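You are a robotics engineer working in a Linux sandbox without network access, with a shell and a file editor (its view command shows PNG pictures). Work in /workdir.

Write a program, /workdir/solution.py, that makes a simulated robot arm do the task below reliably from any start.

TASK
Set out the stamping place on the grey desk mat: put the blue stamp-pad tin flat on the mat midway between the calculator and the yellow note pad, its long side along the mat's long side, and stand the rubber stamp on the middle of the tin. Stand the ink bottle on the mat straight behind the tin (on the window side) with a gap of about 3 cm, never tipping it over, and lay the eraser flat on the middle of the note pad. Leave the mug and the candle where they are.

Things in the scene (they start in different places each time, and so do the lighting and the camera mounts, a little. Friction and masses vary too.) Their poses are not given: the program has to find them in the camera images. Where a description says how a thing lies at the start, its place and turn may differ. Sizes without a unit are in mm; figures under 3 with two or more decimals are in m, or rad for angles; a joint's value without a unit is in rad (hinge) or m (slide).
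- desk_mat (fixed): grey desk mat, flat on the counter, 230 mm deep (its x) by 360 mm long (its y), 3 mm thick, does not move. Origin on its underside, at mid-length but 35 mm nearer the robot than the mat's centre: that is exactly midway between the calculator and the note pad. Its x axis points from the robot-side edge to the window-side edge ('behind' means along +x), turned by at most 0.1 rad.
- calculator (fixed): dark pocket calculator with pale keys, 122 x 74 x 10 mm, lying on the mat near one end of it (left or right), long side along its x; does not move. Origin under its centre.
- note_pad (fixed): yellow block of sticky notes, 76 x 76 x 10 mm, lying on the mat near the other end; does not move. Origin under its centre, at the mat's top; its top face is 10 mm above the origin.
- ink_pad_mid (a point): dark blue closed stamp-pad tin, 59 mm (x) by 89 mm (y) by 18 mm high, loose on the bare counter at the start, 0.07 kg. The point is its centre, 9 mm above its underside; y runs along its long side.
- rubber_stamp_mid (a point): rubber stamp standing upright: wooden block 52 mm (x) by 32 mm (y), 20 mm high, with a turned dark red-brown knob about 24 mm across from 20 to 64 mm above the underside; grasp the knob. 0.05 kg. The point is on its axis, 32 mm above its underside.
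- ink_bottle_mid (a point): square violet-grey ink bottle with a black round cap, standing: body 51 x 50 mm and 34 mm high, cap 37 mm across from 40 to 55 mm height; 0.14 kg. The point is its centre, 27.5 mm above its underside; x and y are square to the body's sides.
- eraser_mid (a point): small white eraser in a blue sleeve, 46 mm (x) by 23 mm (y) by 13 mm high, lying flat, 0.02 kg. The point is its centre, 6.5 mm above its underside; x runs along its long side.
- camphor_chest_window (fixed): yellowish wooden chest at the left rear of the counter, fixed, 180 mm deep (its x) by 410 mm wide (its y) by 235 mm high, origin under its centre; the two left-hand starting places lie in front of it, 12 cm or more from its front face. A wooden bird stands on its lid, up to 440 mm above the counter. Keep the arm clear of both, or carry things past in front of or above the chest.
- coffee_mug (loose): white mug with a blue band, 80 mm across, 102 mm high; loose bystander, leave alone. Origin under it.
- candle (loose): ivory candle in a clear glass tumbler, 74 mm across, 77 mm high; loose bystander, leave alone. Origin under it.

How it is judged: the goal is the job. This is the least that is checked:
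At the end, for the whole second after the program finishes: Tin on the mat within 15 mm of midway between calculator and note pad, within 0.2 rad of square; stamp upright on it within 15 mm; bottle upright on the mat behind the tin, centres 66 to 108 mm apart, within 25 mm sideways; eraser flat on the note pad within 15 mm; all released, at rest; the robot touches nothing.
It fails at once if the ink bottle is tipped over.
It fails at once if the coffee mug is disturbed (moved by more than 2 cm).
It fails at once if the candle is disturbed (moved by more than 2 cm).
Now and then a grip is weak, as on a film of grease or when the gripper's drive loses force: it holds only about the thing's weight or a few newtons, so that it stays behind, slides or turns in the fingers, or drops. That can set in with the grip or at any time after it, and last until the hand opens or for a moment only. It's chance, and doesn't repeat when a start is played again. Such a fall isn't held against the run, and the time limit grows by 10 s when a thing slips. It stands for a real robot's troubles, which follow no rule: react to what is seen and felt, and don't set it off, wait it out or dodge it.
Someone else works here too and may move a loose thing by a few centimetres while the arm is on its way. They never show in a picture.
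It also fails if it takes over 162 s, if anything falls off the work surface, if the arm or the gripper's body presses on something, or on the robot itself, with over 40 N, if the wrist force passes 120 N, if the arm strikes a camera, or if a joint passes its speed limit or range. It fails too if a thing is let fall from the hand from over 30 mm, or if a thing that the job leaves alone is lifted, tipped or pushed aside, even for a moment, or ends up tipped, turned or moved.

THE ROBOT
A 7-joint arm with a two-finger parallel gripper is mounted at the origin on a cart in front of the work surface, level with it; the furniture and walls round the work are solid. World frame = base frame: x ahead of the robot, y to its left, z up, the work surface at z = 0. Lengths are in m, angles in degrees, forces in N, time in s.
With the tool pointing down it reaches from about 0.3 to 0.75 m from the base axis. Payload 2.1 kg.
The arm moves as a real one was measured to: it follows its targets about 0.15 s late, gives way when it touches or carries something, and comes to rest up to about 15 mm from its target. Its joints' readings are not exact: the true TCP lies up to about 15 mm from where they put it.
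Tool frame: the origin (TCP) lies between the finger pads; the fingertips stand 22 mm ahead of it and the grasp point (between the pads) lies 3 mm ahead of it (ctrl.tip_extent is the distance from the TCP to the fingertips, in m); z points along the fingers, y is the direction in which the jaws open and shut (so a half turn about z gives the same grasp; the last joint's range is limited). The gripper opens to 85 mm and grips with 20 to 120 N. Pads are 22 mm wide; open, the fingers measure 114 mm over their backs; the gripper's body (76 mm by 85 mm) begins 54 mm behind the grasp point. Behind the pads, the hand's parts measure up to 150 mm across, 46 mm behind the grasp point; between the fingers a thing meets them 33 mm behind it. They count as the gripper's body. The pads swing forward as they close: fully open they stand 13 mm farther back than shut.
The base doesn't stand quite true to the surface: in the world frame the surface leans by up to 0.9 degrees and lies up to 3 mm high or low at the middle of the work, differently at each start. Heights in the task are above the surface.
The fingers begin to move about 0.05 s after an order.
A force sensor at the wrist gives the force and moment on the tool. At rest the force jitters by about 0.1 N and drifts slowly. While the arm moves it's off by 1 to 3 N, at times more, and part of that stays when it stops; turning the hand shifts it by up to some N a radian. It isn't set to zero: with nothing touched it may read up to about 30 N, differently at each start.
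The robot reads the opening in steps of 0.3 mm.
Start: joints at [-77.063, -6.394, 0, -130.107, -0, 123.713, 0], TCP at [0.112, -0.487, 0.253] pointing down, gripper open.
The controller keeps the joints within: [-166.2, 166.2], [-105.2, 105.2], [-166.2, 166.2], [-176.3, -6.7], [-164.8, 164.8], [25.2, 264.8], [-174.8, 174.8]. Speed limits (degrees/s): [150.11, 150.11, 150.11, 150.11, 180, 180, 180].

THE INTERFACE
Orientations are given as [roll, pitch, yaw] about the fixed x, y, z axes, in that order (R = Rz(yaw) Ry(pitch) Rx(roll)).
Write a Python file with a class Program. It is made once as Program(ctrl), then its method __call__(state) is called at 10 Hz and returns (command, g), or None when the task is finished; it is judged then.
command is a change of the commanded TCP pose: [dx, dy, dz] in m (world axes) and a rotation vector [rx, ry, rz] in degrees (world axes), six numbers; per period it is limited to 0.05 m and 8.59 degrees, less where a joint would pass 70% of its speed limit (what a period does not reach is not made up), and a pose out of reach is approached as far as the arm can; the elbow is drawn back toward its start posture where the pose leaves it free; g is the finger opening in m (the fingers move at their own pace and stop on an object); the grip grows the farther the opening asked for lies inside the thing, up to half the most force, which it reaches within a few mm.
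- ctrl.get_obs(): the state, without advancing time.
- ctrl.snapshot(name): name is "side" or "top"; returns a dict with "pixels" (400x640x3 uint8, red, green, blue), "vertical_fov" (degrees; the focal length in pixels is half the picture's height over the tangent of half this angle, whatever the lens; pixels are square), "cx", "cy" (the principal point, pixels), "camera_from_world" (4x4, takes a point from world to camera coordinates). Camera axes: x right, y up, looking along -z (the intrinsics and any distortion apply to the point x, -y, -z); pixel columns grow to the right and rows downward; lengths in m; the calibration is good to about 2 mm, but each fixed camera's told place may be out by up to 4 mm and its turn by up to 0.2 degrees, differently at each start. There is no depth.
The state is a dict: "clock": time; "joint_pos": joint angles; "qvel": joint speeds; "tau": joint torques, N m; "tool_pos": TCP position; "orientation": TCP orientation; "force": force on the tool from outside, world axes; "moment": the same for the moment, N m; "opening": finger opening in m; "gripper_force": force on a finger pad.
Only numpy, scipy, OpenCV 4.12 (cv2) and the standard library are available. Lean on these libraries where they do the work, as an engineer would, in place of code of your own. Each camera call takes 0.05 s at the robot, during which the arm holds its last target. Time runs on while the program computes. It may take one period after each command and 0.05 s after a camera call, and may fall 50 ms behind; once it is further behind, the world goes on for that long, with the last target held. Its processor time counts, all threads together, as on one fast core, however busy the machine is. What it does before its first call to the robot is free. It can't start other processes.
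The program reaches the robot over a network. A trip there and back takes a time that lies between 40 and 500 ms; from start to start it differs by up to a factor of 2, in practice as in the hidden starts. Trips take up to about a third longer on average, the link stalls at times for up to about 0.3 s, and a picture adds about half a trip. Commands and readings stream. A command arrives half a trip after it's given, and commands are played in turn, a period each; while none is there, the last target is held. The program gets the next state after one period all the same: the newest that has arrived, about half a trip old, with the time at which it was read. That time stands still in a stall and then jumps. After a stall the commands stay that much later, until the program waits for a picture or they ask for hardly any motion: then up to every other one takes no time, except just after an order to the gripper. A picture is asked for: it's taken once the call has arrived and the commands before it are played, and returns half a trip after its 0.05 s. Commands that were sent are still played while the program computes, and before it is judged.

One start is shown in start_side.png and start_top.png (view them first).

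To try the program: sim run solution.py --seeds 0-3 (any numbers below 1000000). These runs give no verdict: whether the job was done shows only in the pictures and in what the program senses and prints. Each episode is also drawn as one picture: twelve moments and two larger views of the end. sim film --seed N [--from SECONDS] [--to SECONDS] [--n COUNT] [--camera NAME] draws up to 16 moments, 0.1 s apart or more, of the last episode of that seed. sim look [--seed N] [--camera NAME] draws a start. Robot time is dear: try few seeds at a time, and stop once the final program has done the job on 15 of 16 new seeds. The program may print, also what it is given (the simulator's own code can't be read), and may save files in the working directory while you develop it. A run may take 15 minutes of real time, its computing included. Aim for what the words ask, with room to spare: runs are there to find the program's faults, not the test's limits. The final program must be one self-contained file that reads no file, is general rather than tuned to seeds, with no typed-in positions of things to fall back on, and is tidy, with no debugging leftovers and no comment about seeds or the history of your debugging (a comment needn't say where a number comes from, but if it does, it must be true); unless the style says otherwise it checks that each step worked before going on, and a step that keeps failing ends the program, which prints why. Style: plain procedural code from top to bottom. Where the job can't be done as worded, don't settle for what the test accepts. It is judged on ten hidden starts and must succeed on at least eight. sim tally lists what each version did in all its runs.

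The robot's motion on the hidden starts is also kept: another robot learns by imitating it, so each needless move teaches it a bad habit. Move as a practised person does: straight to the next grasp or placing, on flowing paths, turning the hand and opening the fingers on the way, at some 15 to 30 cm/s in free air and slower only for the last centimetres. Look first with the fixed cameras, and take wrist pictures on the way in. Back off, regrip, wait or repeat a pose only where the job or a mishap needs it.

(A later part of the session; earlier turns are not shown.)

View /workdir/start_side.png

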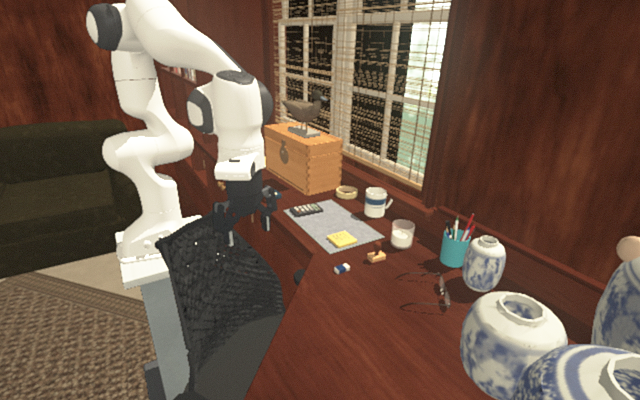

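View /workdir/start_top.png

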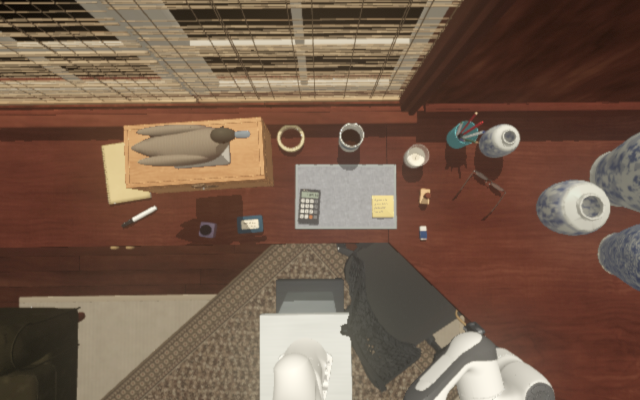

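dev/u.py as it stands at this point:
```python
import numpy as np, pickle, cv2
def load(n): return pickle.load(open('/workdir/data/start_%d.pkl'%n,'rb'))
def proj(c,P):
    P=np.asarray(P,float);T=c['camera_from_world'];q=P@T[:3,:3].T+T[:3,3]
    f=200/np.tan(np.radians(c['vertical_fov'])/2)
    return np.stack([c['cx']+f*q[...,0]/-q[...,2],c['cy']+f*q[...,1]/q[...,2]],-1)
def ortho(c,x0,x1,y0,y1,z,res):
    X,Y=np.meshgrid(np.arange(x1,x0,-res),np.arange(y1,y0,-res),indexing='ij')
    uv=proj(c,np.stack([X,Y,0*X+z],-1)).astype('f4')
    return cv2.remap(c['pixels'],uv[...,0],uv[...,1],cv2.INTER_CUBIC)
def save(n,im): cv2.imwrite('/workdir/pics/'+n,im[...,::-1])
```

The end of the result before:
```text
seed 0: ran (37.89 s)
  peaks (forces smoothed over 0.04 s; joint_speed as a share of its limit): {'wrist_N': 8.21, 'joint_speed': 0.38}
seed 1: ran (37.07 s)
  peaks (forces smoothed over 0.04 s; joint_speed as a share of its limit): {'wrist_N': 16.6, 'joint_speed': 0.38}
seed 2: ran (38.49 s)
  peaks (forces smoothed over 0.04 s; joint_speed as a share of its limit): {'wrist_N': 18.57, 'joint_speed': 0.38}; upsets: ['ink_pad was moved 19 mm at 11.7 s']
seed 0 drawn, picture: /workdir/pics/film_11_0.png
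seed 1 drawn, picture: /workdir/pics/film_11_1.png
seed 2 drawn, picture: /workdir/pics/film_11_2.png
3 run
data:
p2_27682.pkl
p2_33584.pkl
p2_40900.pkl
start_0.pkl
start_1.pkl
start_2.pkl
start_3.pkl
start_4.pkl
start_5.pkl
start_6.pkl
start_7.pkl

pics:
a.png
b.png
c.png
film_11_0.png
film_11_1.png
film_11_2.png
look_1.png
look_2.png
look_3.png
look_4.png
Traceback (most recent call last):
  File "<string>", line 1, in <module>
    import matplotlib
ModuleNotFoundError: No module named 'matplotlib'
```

```bash
cd /workdir/dev; cat >> u.py <<'E'
DH=[(0,.333,0),(0,0,-90),(0,.316,90),(.0825,0,90),(-.0825,.384,-90),(0,0,90),(.088,0,90)]
def fk(q):
    T=np.eye(4);F=[]
    for (a,d,al),t in zip(DH,np.radians(q)):
        ca,sa=np.cos(np.radians(al)),np.sin(np.radians(al));c,s=np.cos(t),np.sin(t)
        T=T@np.array([[c,-s,0,a],[s*ca,c*ca,-sa,-sa*d],[s*sa,c*sa,ca,ca*d],[0,0,0,1]]);F.append(T)
    return F
from scipy.spatial.transform import Rotation as Ro
def tool(st):
    T=np.eye(4);T[:3,:3]=Ro.from_euler('xyz',st['orientation'],degrees=True).as_matrix();T[:3,3]=st['tool_pos'];return T
np.set_printoptions(precision=1,suppress=True,linewidth=200)
E
python3 -c "
from u import *
log,sh=pickle.load(open('../data/p2_27682.pkl','rb'))
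for s in sh[:2]: print(np.linalg.inv(fk(s['st']['joint_pos'])[-1])@tool(s['st'])*1000)
for i,(st,p,o) in enumerate(log):
  if i<32 or i%3==0 or i>len(log)-45: print('%.2f'%st['clock'],p*[1000,1000,1000,1],(st['tool_pos']-p[:3])*1000,st['orientation']-[0,0,p[3]],st['force']-log[0][0]['force'],round(st['opening']*1000,1))
for cam,w in(('side',60),('top',100)):
  ims=[]
  for s in sh[:9]:
    c=proj(s[cam],s['st']['tool_pos']+[0,0,.06]);ims.append(cv2.resize(cv2.getRectSubPix(s[cam]['pixels'],(2*w+1,2*w+1),tuple(np.round(c))),(600,600),interpolation=cv2.INTER_CUBIC))
  save(cam+'.png',np.vstack([np.hstack(ims[i:i+3]) for i in (0,3,6)]))
"
```

View /workdir/pics/side.png

View /workdir/pics/top.png

```text
[[1000.    -0.     0.     0. ]
 [   0.  1000.    -0.    -0. ]
 [  -0.     0.  1000.   258.4]
 [   0.     0.     0.  1000. ]]
[[1000.    -0.    -0.     0. ]
 [   0.  1000.    -0.    -0. ]
 [   0.     0.  1000.   258.4]
 [   0.     0.     0.  1000. ]]
0.00 [ 113.6 -487.   250.1  -77. ] [-1.6 -0.2  0.7] [180.    0.3  -0.1] [0. 0. 0.] 85.4
0.41 [ 118.3 -486.4  248.   -76.7] [-6.4 -0.8  2.8] [-180.     0.3   -0.4] [-0.  -0.  -0.1] 85.4
0.52 [ 125.8 -485.5  244.7  -76.3] [-13.9  -1.7   6.1] [-180.     0.3   -0.8] [ 0.  -0.2 -0.2] 85.1
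0.62 [ 135.8 -484.2  240.3  -75.7] [-23.9  -3.   10.5] [180.    0.3  -1.4] [-0.3 -0.1 -0. ] 85.1
0.72 [ 148.1 -482.7  234.9  -75. ] [-34.5  -4.   15.3] [180.    0.3  -1.9] [-0.5 -0.2  0.4] 85.1
0.82 [ 162.2 -480.9  228.7  -74.2] [-43.2  -4.1  19.5] [179.9   0.6  -2. ] [-0.5 -0.3  1.3] 85.1
0.92 [ 177.9 -479.   221.8  -73.3] [-49.7  -3.8  22.7] [179.9   0.9  -1.9] [-0.4 -0.9  0.3] 85.1
1.02 [ 195.  -476.8  214.3  -72.3] [-54.7  -4.2  25.2] [179.8   1.   -1.9] [-0.1 -0.3  0.8] 85.1
1.12 [ 213.1 -474.6  206.4  -71.3] [-59.   -4.6  26.9] [179.8   1.   -2.1] [ 0.1 -0.3  0.6] 85.1
1.22 [ 232.  -472.2  198.1  -70.2] [-62.5  -4.7  28. ] [179.8   1.   -2.3] [-1.1 -1.1  0.3] 85.1
1.32 [ 251.2 -469.8  189.7  -69.1] [-65.2  -4.2  28.7] [179.8   0.9  -2.4] [-0.7 -1.5 -0.4] 85.1
1.41 [ 270.7 -467.4  181.1  -68. ] [-68.5  -3.3  29.7] [179.9   0.8  -2.7] [ 0.2 -1.5 -1.2] 85.1
1.52 [ 290.  -465.   172.7  -66.9] [-67.9  -1.6  29.2] [-180.     0.7   -2.7] [ 0.8  0.4 -1. ] 85.1
1.62 [ 308.8 -462.6  164.4  -65.8] [-67.5  -0.8  29.7] [-179.8    0.6   -2.7] [ 0.5  0.1 -0.8] 85.1
1.72 [ 326.9 -460.4  156.5  -64.8] [-65.9  -0.1  29.7] [-179.5    0.5   -2.8] [ 0.1 -0.7 -1.1] 85.1
1.82 [ 344.  -458.2  149.   -63.8] [-63.4   0.6  28.9] [-179.3    0.5   -2.7] [ 0.5  0.7 -0.8] 85.1
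1.92 [ 359.7 -456.3  142.1  -62.9] [-60.3   1.1  27.5] [-179.2    0.6   -2.6] [-1.  -0.6  1.1] 85.1
2.01 [ 373.9 -454.5  135.9  -62.1] [-57.8   1.4  26.2] [-179.2    0.6   -2.4] [-1.5  0.7 -0.9] 85.1
2.11 [ 386.1 -453.   130.5  -61.4] [-52.7   2.   23.8] [-179.2    0.6   -2.1] [ 0.5 -0.6 -1.1] 85.1
2.22 [ 396.1 -451.7  126.1  -60.8] [-45.3   2.7  20.3] [-179.2    0.6   -1.7] [ 0.2  0.6 -0.8] 85.1
2.32 [ 403.6 -450.8  122.8  -60.4] [-38.3   3.3  17.1] [-179.2    0.7   -1.3] [ 0.5  0.1 -0.4] 85.1
2.42 [ 408.4 -450.2  120.7  -60.1] [-30.2   4.1  13.3] [-179.2    0.7   -0.8] [-0.7  0.6  0. ] 85.1
2.52 [ 410. -450.  120.  -60.] [-20.8   5.    9. ] [-179.2    0.7   -0.2] [ 0.3 -0.2  0.2] 85.1
2.61 [ 410. -450.  120.  -60.] [-12.6   5.7   5.3] [-179.2    0.8    0.3] [ 0.2  0.4 -0.2] 85.1
2.72 [ 410. -450.  120.  -60.] [-5.5  6.1  2.1] [-179.1    0.8    0.7] [ 0.3  0.3 -0.7] 85.1
2.82 [ 410. -450.  120.  -60.] [-2.1  5.8  0.4] [-179.     0.8    0.9] [ 0.  -0.2 -0.6] 85.1
2.92 [ 410. -450.  120.  -60.] [-1.7  4.7 -0.1] [-179.1    0.8    0.9] [ 0.1  0.2 -0.3] 85.1
3.02 [ 410. -450.  120.  -60.] [-2.2  3.7  0.1] [-179.2    0.7    0.8] [-0.  -0.1 -0.2] 85.1
3.11 [ 410. -450.  120.  -60.] [-2.5  3.2  0.1] [-179.3    0.7    0.8] [ 0.1 -0.1 -0. ] 85.1
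3.22 [ 410. -450.  120.  -60.] [-2.6  3.1  0. ] [-179.4    0.7    0.8] [ 0.1 -0.2  0. ] 85.1
3.32 [ 410. -450.  120.  -60.] [-2.6  3.1 -0.1] [-179.5    0.7    0.8] [ 0.2 -0.2  0.2] 85.1
3.42 [ 410.9 -449.5  120.1  -59.5] [-3.7  2.4 -0.2] [-179.6    0.6    0.3] [ 0.3 -0.  -0. ] 85.1
4.00 [ 417.8 -446.1  120.6  -55.6] [-10.9  -1.6  -0.8] [-179.9    0.6   -3.6] [ 0.2 -0.   0.2] 85.1
4.29 [ 437.8 -436.1  122.   -44.1] [-25.   -8.1  -1. ] [-179.9    0.4  -13.6] [ 0.1  0.3 -0.3] 85.1
4.60 [ 465.1 -422.4  123.9  -28.5] [-32.6 -12.   -0.7] [-179.6   -0.1  -19.8] [ 0.  -0.2  0.4] 85.1
4.90 [ 494.9 -407.6  126.1  -11.5] [-33.9 -14.2  -1.5] [-179.5   -1.   -22.6] [-0.3 -0.3 -0.2] 85.1
5.20 [ 522.2 -393.9  128.     4.1] [-30.7 -13.3  -1.6] [-179.8   -1.7  -21.6] [ 0.2  0.1 -1.4] 85.1
5.49 [ 542.2 -383.9  129.4   15.6] [-23.7  -9.5  -1. ] [179.9  -1.7 -17.4] [-0.8  0.8 -0.2] 85.1
5.79 [ 550. -380.  130.   20.] [-10.   -2.9  -0.5] [179.6  -1.5  -8.9] [ 0.1  1.  -0.5] 85.1
6.10 [ 550. -380.  130.   20.] [ 1.2  2.2 -0.3] [179.6  -1.5  -2. ] [-0.3  0.8 -0.2] 85.1
6.40 [ 550. -380.  130.   20.] [ 0.6  0.1 -0.9] [179.3  -1.1  -0.9] [-0.5  0.3 -0.2] 85.1
6.69 [ 549.8 -379.   129.8   19.6] [ 0.5 -2.1 -1.2] [179.   -0.6  -0.2] [-0.3  0.6 -0.3] 85.1
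7.38 [ 547.  -365.8  126.4   13.5] [  3.5 -15.7   1.7] [179.   -0.5   5.8] [-0.5  0.7  0.2] 85.1
7.67 [ 541.7 -340.   120.     1.7] [ 11.2 -32.7   4.6] [179.7  -0.6  15. ] [ 0.3 -0.4  0.6] 85.1
7.97 [ 534.5 -305.6  111.4  -14.1] [ 13.7 -40.7   3.1] [-179.1    0.8   20.7] [-0.6 -0.   0.4] 85.1
8.28 [ 526.4 -266.7  101.7  -31.9] [ 14.4 -45.3   5.7] [-179.4    1.5   23.9] [-0.5  0.1  0.1] 85.1
8.57 [ 518.1 -227.    91.8  -50.1] [ 14.2 -45.9   5.5] [179.9   1.6  24.7] [ 0.5 -0.7 -1.2] 85.1
8.88 [ 510.6 -190.7   82.7  -66.8] [ 12.7 -42.    4.9] [179.3   1.4  23.3] [ 0.2 -0.7 -0.5] 85.1
9.18 [ 504.5 -161.6   75.4  -80.1] [ 10.1 -34.    3.1] [178.8   1.   19.5] [ 0.5  0.2 -0.9] 85.1
9.47 [ 500.8 -143.8   70.9  -88.3] [  6.6 -21.8   0.4] [178.6   0.5  13.4] [ 0.9  0.  -0.2] 85.1
9.78 [ 500. -140.   70.  -90.] [ 2.6 -6.6 -3.2] [178.5   0.2   5.5] [-0.1 -0.7 -0.3] 85.1
10.07 [ 500. -140.   70.  -90.] [ 0.9 -2.1 -4. ] [178.6   0.1   1.9] [-0.  -0.5 -0.1] 85.1
10.38 [ 500. -140.   70.  -90.] [ 1.  -2.3 -3.7] [178.6   0.    1.6] [-0.  -0.4 -0.2] 85.1
11.05 [ 499.  -132.6   71.3  -88.7] [ 2.  -9.6 -5. ] [178.6   0.    0.2] [ 0.2 -0.5 -0.3] 85.1
11.35 [494.3 -98.5  77.2 -82.8] [  6.3 -40.1 -10.8] [178.6   0.2  -5.4] [-0.5 -1.3 -0.7] 85.1
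11.65 [487.  -45.8  86.2 -73.8] [ 11.7 -58.1 -15.5] [178.7   0.8 -11. ] [ 0.2 -1.1 -0.6] 85.1
11.95 [478.6  15.3  96.8 -63.2] [ 13.8 -65.8 -16.7] [178.9   0.9 -13.9] [ 0.5 -0.5  1.8] 85.1
12.24 [470.4  74.8 107.  -53. ] [ 14.6 -67.1 -16.6] [179.5   0.8 -14.5] [ 1.3 -1.3 -1.2] 85.1
12.55 [463.8 122.4 115.2 -44.8] [ 13.9 -50.7 -13.8] [-179.5    0.5  -12. ] [ 0.6 -1.  -0.5] 85.1
12.85 [460.3 148.1 119.7 -40.3] [  9.5 -26.5 -10. ] [-178.9    0.2   -7.6] [0.4 1.9 0.7] 85.1
13.14 [460. 150. 120. -40.] [ 3.1 -1.  -5.1] [-178.8   -0.1   -2.5] [0.3 0.6 0.6] 85.1
13.45 [460. 150. 120. -40.] [ 2.5  3.2 -4.1] [-178.8   -0.1   -1.1] [-0.2 -0.1 -0.1] 85.1
13.75 [460. 150. 120. -40.] [ 2.6  2.6 -4.3] [-178.9   -0.2   -1. ] [ 0.1  0.2 -0.1] 85.1
14.43 [459.7 156.6 120.  -36.6] [ 2.9 -4.2 -4.4] [-178.9   -0.2   -4.4] [ 0.3  0.1 -0.2] 85.1
14.72 [459.  174.5 120.  -27.3] [  3.  -17.2  -3.7] [-178.9   -0.3  -11.4] [ 0.1 -0.   0.2] 85.1
15.02 [458.  201.  120.  -13.5] [  1.8 -28.   -0.9] [-178.8   -0.6  -17.6] [-0.5 -0.7  0.2] 85.1
15.32 [456.7 233.4 120.    3.4] [  0.6 -35.1   1.5] [-178.7   -0.9  -21.6] [-0.5  0.5  0.9] 85.1
15.62 [455.2 269.  120.   21.9] [  0.4 -38.3   1.2] [-178.8   -1.1  -24. ] [ 0.1 -0.3  0.6] 85.1
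15.92 [453.8 305.  120.   40.6] [ -0.  -39.8   1.5] [-179.1   -1.4  -25.2] [ 0.3  1.9 -0. ] 85.1
16.23 [452.5 338.7 120.   58.1] [ -0.7 -36.4   1.6] [-179.4   -1.6  -23.5] [-0.2  0.  -0.1] 85.1
16.52 [451.3 367.5 120.   73.1] [ -1.2 -31.1   1.5] [-179.8   -1.7  -20.6] [-0.1 -0.7 -0.2] 85.1
16.79 [450.5 388.6 120.   84.1] [ -1.5 -25.8   1.2] [179.9  -1.7 -17.5] [-1.1 -0.1 -0.2] 85.1
17.12 [450.  399.2 120.   89.6] [ -1.5 -13.6   0.3] [179.7  -1.5 -10.7] [-1.1  0.9 -0.6] 85.1
17.42 [450. 400. 120.  90.] [-2.4 -1.8  0.5] [179.7  -1.6  -4.1] [-0.7  0.8 -0. ] 85.1
17.73 [450. 400. 120.  90.] [-1.5  2.  -0.4] [179.5  -1.3  -1.2] [-0.9  0.1 -0.2] 85.1
18.02 [450. 400. 120.  90.] [-0.1  1.1 -1. ] [179.2  -0.9  -0.8] [-0.9  0.2  0.2] 85.1
18.77 [452.2 387.2 118.4  88.1] [-1.  13.2 -0. ] [178.9  -0.5   1.4] [-0.9  1.   0.1] 85.1
18.97 [458.3 352.8 114.1  82.9] [-5.1 45.1  3.8] [178.9  -0.5   6.1] [-1.1  1.3 -0.3] 85.1
19.38 [467.  302.6 107.8  75.4] [-6.2 74.3  3.6] [179.7   0.1  10.7] [-1.2  2.3 -0.5] 85.1
19.68 [477.6 242.6 100.3  66.4] [-10.   89.4   5.7] [-179.4    1.4   14.9] [-0.3  0.3  0.1] 85.1
19.98 [488.7 178.6  92.3  56.8] [-12.   95.6   7.4] [-179.2    1.6   17.1] [-1.1 -0.1  0.1] 85.1
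20.27 [499.6 116.6  84.6  47.5] [-12.6  93.5   7.5] [-179.4    1.6   17.2] [-0.1  1.2 -0.5] 85.1
20.57 [509.1  62.5  77.8  39.4] [-12.1  82.8   6.9] [-179.6    1.6   15.7] [-1.2  0.9 -1.7] 85.1
20.88 [516.1  22.2  72.8  33.3] [-10.9  63.8   6.8] [-179.7    1.4   12.8] [-0.8 -0.   0.1] 85.1
21.18 [519.7   1.5  70.2  30.2] [-9.3 36.8  7.5] [-179.8    1.2    8.5] [-0.9  0.7  0.1] 85.1
21.48 [520.   0.  70.  30.] [-7.4  7.5  2.7] [-179.8    1.     3.6] [-0.3  0.2 -0.1] 85.1
21.77 [520.   0.  70.  30.] [-5.8 -2.5  1.8] [-179.9    0.9    1.7] [-0.5  0.4  0. ] 85.1
22.07 [520.   0.  70.  30.] [-5.7 -0.8  1.6] [-179.7    0.8    1.4] [-0.1  0.3 -0.2] 85.1
22.86 [530.8 -18.9  70.   25.9] [-16.3  18.7   1.4] [-179.4    0.6    5.2] [-0.5  0.5 -0.1] 85.1
23.17 [555.4 -61.9  70.   16.7] [-32.9  47.8   3.3] [-179.8    0.2   11.7] [-0.6  1.1  0.2] 85.1
23.46 [ 581.9 -108.4   70.     6.8] [-34.3  51.4   3.8] [179.1  -0.9  14.1] [-0.3  1.   0.8] 85.1
23.77 [ 598.7 -137.6   70.     0.5] [-22.6  31.4   3. ] [178.8  -1.3  10.2] [0.8 0.8 0.7] 85.1
24.06 [ 600. -140.   70.    0.] [-4.8  2.1  1.6] [179.   -1.3   3.6] [ 0.1 -0.3 -0.1] 85.1
24.37 [ 600. -140.   70.    0.] [ 0.2 -2.4 -0.4] [179.1  -1.1   1.6] [-0.4  0.3 -0. ] 85.1
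24.66 [ 600. -140.   70.    0.] [ 0.7 -1.1 -0.7] [179.5  -1.2   1.2] [-0.1  0.2  0.2] 85.1
25.34 [ 574.7 -140.    66.8    0. ] [26.6  0.3  2.1] [180.   -1.3   1. ] [-0.1  0.2 -0.2] 85.1
25.64 [ 532.5 -140.    61.6    0. ] [55.4 -2.1 -0.2] [-179.8   -0.     0.7] [1.1 1.  0.7] 85.1
25.93 [ 520. -140.   60.    0.] [24.3 -3.  -5.5] [-179.5    1.6    0.1] [-0.4  0.1 -0.7] 85.1
26.23 [ 520. -140.   60.    0.] [ 1.  -0.4 -3.6] [-179.4    1.2   -0. ] [-0.7  0.3 -0.1] 85.1
26.54 [ 520. -140.   60.    0.] [ 1.3  0.2 -2.9] [-179.4    1.     0.2] [-0.3  0.2 -0.4] 85.1
27.23 [ 523. -140.   60.    0.] [-1.8  0.1 -3.1] [-179.4    1.     0.5] [ 0.   0.1 -0.2] 85.1
27.52 [ 523. -140.   60.    0.] [-0.9  0.9 -2.9] [-179.4    0.9    0.6] [-0.2  0.1 -0.1] 85.1
27.82 [ 526. -140.   60.    0.] [-3.9  0.7 -3. ] [-179.4    0.9    0.7] [-0.2  0.3 -0. ] 85.1
28.12 [ 529. -140.   60.    0.] [-5.4  1.4 -2.3] [-179.4    0.7    0.9] [-0.1  0.6 -0.2] 85.1
28.36 [ 529. -140.   60.    0.] [-5.3  1.2 -2.2] [-179.4    0.7    0.9] [-0.3  0.3 -0.1] 85.1
28.73 [ 526. -140.   60.    0.] [ 0.3  1.4 -0.6] [-179.4    0.4    0.9] [0.1 0.3 0. ] 85.1
29.02 [ 526. -140.   60.    0.] [ 0.1  0.9 -0.7] [-179.4    0.4    0.9] [-0.1  0.4 -0.3] 85.1
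29.32 [ 523. -140.   60.    0.] [ 3.   0.5 -0.7] [-179.4    0.5    0.9] [-0.   0.3 -0.3] 85.1
29.62 [ 520. -140.   60.    0.] [ 4.5 -0.1 -1.6] [-179.4    0.6    0.9] [-0.2  0.1 -0.1] 85.1
29.93 [ 520. -140.   60.    0.] [ 4.3  0.2 -1.8] [-179.4    0.6    0.9] [-0.1  0.1  0.1] 85.1
30.23 [ 520. -137.   60.    0.] [ 1.7 -3.2 -3.4] [-179.3    0.9    0.9] [0.  0.7 0.1] 85.1
30.52 [ 520. -137.   60.    0.] [ 2.1 -1.2 -3.5] [-179.3    0.9    0.9] [-0.3  0.5 -0.3] 85.1
30.82 [ 520. -134.   60.    0.] [ 2.2 -2.9 -3.6] [-179.3    0.9    0.9] [-0.2  0.3  0. ] 85.1
31.12 [ 520. -131.   60.    0.] [ 2.4 -2.9 -4. ] [-179.2    1.     0.9] [ 0.1  0.4 -0.1] 85.1
31.42 [ 520. -131.   60.    0.] [ 2.4 -2.8 -3.9] [-179.2    1.     0.9] [-0.2  0.   0. ] 85.1
31.73 [ 520. -131.   60.    0.] [ 2.2  0.2 -3.9] [-179.2    1.     0.9] [-0.3  0.4  0.1] 85.1
32.02 [ 520. -131.   60.    0.] [ 2.2  0.1 -3.8] [-179.2    1.     0.9] [-0.2  0.6 -0. ] 61.0
32.12 [ 520. -131.   60.    0.] [ 2.2  0.1 -3.8] [-179.2    1.     0.9] [-0.2  0.3 -0.1] 46.1
32.23 [ 520. -131.   58.    0.] [ 2.2  0.1 -1.8] [-179.2    1.     0.9] [-0.2  0.4 -0.1] 30.8
32.33 [ 520. -131.   56.    0.] [2.2 0.1 0.2] [-179.2    1.     0.9] [-0.   0.6  0. ] 29.8
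32.42 [ 520. -131.   54.    0.] [2.2 0.1 2.2] [-179.2    1.     0.9] [-0.1  0.5 -0. ] 29.8
32.48 [ 520. -131.   52.    0.] [2.2 0.1 4.2] [-179.2    1.     0.9] [-0.1  0.5 -0. ] 29.8
32.62 [ 520. -131.   50.    0.] [1.6 0.2 5.6] [-179.2    1.     0.9] [-0.3  0.1 -0.1] 29.8
32.73 [ 520. -131.   48.    0.] [0.7 0.4 6.8] [-179.2    1.     0.9] [-0.2  0.5  0.2] 29.8
32.83 [ 520. -131.   46.    0.] [-0.2  0.6  7.8] [-179.3    1.     0.9] [-0.2  0.6 -0.1] 29.8
32.92 [ 520. -131.   44.    0.] [-0.9  0.7  9.1] [-179.3    1.     0.9] [-0.5  0.3  0. ] 29.8
33.02 [ 520. -131.   42.    0.] [-1.5  0.8 10. ] [-179.3    0.9    0.9] [-0.2  0.4  0.2] 29.8
33.12 [ 520. -131.   40.    0.] [-1.8  0.8 10.4] [-179.3    0.9    0.9] [-0.4  0.3 -0.2] 29.8
33.23 [ 520. -131.   38.    0.] [-1.9  0.9 10.3] [-179.3    0.9    0.9] [-0.1  0.1 -0.3] 29.8
33.33 [ 520. -131.   36.    0.] [-2.1  0.9  9.9] [-179.3    0.9    0.9] [-0.1  0.8 -0.2] 29.8
33.42 [ 520. -131.   34.    0.] [-2.2  0.9  9.7] [-179.3    0.9    0.9] [-0.1  0.6 -0.2] 29.8
33.52 [ 520. -131.   32.    0.] [-2.3  0.9  9.9] [-179.3    0.9    0.9] [-0.3  0.3  0.2] 29.8
33.62 [ 520. -131.   30.    0.] [-2.4  0.9  9.8] [-179.4    0.9    0.9] [-0.2  0.4  0. ] 29.8
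33.73 [ 520. -131.   28.    0.] [-2.5  0.9  9.9] [-179.4    0.9    0.9] [-0.3  0.1 -0.1] 29.8
33.83 [ 520. -131.   26.    0.] [-2.6  0.9  9.9] [-179.4    0.9    0.9] [-0.3  0.6  0.1] 29.8
33.92 [ 520. -131.   24.    0.] [-2.7  0.9  9.9] [-179.4    0.9    0.9] [-0.4  0.3 -0.3] 29.8
34.02 [ 520. -131.   22.    0.] [-2.9  0.9  9.9] [-179.4    0.9    0.9] [-0.1  0.3 -0.1] 29.8
34.12 [ 520. -131.   20.    0.] [-3.   1.   9.9] [-179.4    0.9    0.9] [-0.   0.6  0.4] 29.8
34.23 [ 520. -131.   18.    0.] [-3.2  1.   9.9] [-179.4    0.9    0.9] [0.1 0.6 0.1] 29.8
34.33 [ 520. -131.   16.    0.] [-3.2  0.9 10.4] [-179.4    0.8    0.9] [-4.6  2.5  9.3] 29.8
34.42 [ 520. -131.   14.    0.] [-3.2  1.  12.5] [-179.4    0.8    0.8] [-3.7  1.6  6.9] 29.8
34.47 [ 520. -131.   12.    0.] [-3.2  1.  14.5] [-179.4    0.8    0.8] [-3.2  1.6  7. ] 29.8
34.62 [ 520. -131.   10.    0.] [-3.3  1.  16.4] [-179.4    0.9    0.8] [-3.3  1.6  9.2] 29.8
34.73 [ 520. -131.    8.    0.] [-3.3  1.  18.3] [-179.4    0.9    0.8] [-3.3  1.6 11. ] 29.8
34.83 [ 520. -131.    8.    0.] [-3.3  1.  18.3] [-179.5    0.9    0.8] [-3.6  1.7 12.7] 30.2
34.92 [ 520. -131.    8.    0.] [-3.4  1.  18.2] [-179.5    0.9    0.7] [-4.1  1.8 14.5] 30.2
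35.02 [ 520. -131.    8.    0.] [-3.4  1.  18.2] [-179.5    0.9    0.7] [-4.8  2.  16.7] 30.2
35.12 [ 520. -131.    8.    0.] [-3.4  1.  18.1] [-179.5    0.9    0.7] [-5.1  2.1 17.7] 30.2
35.23 [ 520.  -131.    11.3    0. ] [-3.4  1.  14.8] [-179.5    0.9    0.7] [-4.9  2.1 17.8] 30.2
35.77 [ 520.  -131.    19.9    0. ] [-3.4  1.   6.3] [-179.5    0.9    0.7] [-4.9  2.  17.9] 30.2
35.88 [ 520.  -131.    31.6    0. ] [-3.4  1.  -5.5] [-179.5    0.9    0.7] [-4.9  2.  17.8] 30.2
35.98 [ 520.  -131.    44.4    0. ] [ -3.4   1.  -18.2] [-179.5    0.9    0.7] [-5.1  2.  17.3] 30.2
36.08 [ 520.  -131.    56.1    0. ] [ -3.2   1.  -29.6] [-179.5    0.8    0.7] [-3.7  1.6  7.5] 29.8
36.17 [ 520.  -131.    64.7    0. ] [ -2.8   1.  -37.7] [-179.5    0.8    0.7] [-0.7  1.  -0.9] 29.8
36.28 [ 520. -131.   68.    0.] [  0.9   0.2 -36. ] [-179.6    0.2    0.7] [-1.1  1.3 -1.5] 29.8
36.38 [ 520. -131.   68.    0.] [  6.4  -0.9 -25.2] [-179.9   -0.8    0.7] [-0.1  0.8 -0.7] 29.8
36.48 [ 520. -131.   68.    0.] [  8.9  -1.3 -13.7] [-179.9   -1.2    0.7] [ 0.3 -0.4 -0.1] 29.8
36.58 [ 520. -131.   68.    0.] [ 9.4 -1.3 -3.4] [-179.9   -1.3    0.7] [0.5 0.8 1. ] 29.8
36.67 [ 520. -131.   68.    0.] [ 8.5 -1.2 -0.3] [-179.9   -1.2    0.7] [-0.2  0.4  1. ] 29.8
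36.78 [ 520. -131.   68.    0.] [ 6.5 -0.8 -1.4] [-179.8   -1.     0.7] [ 0.1  0.7 -0.2] 29.8
```

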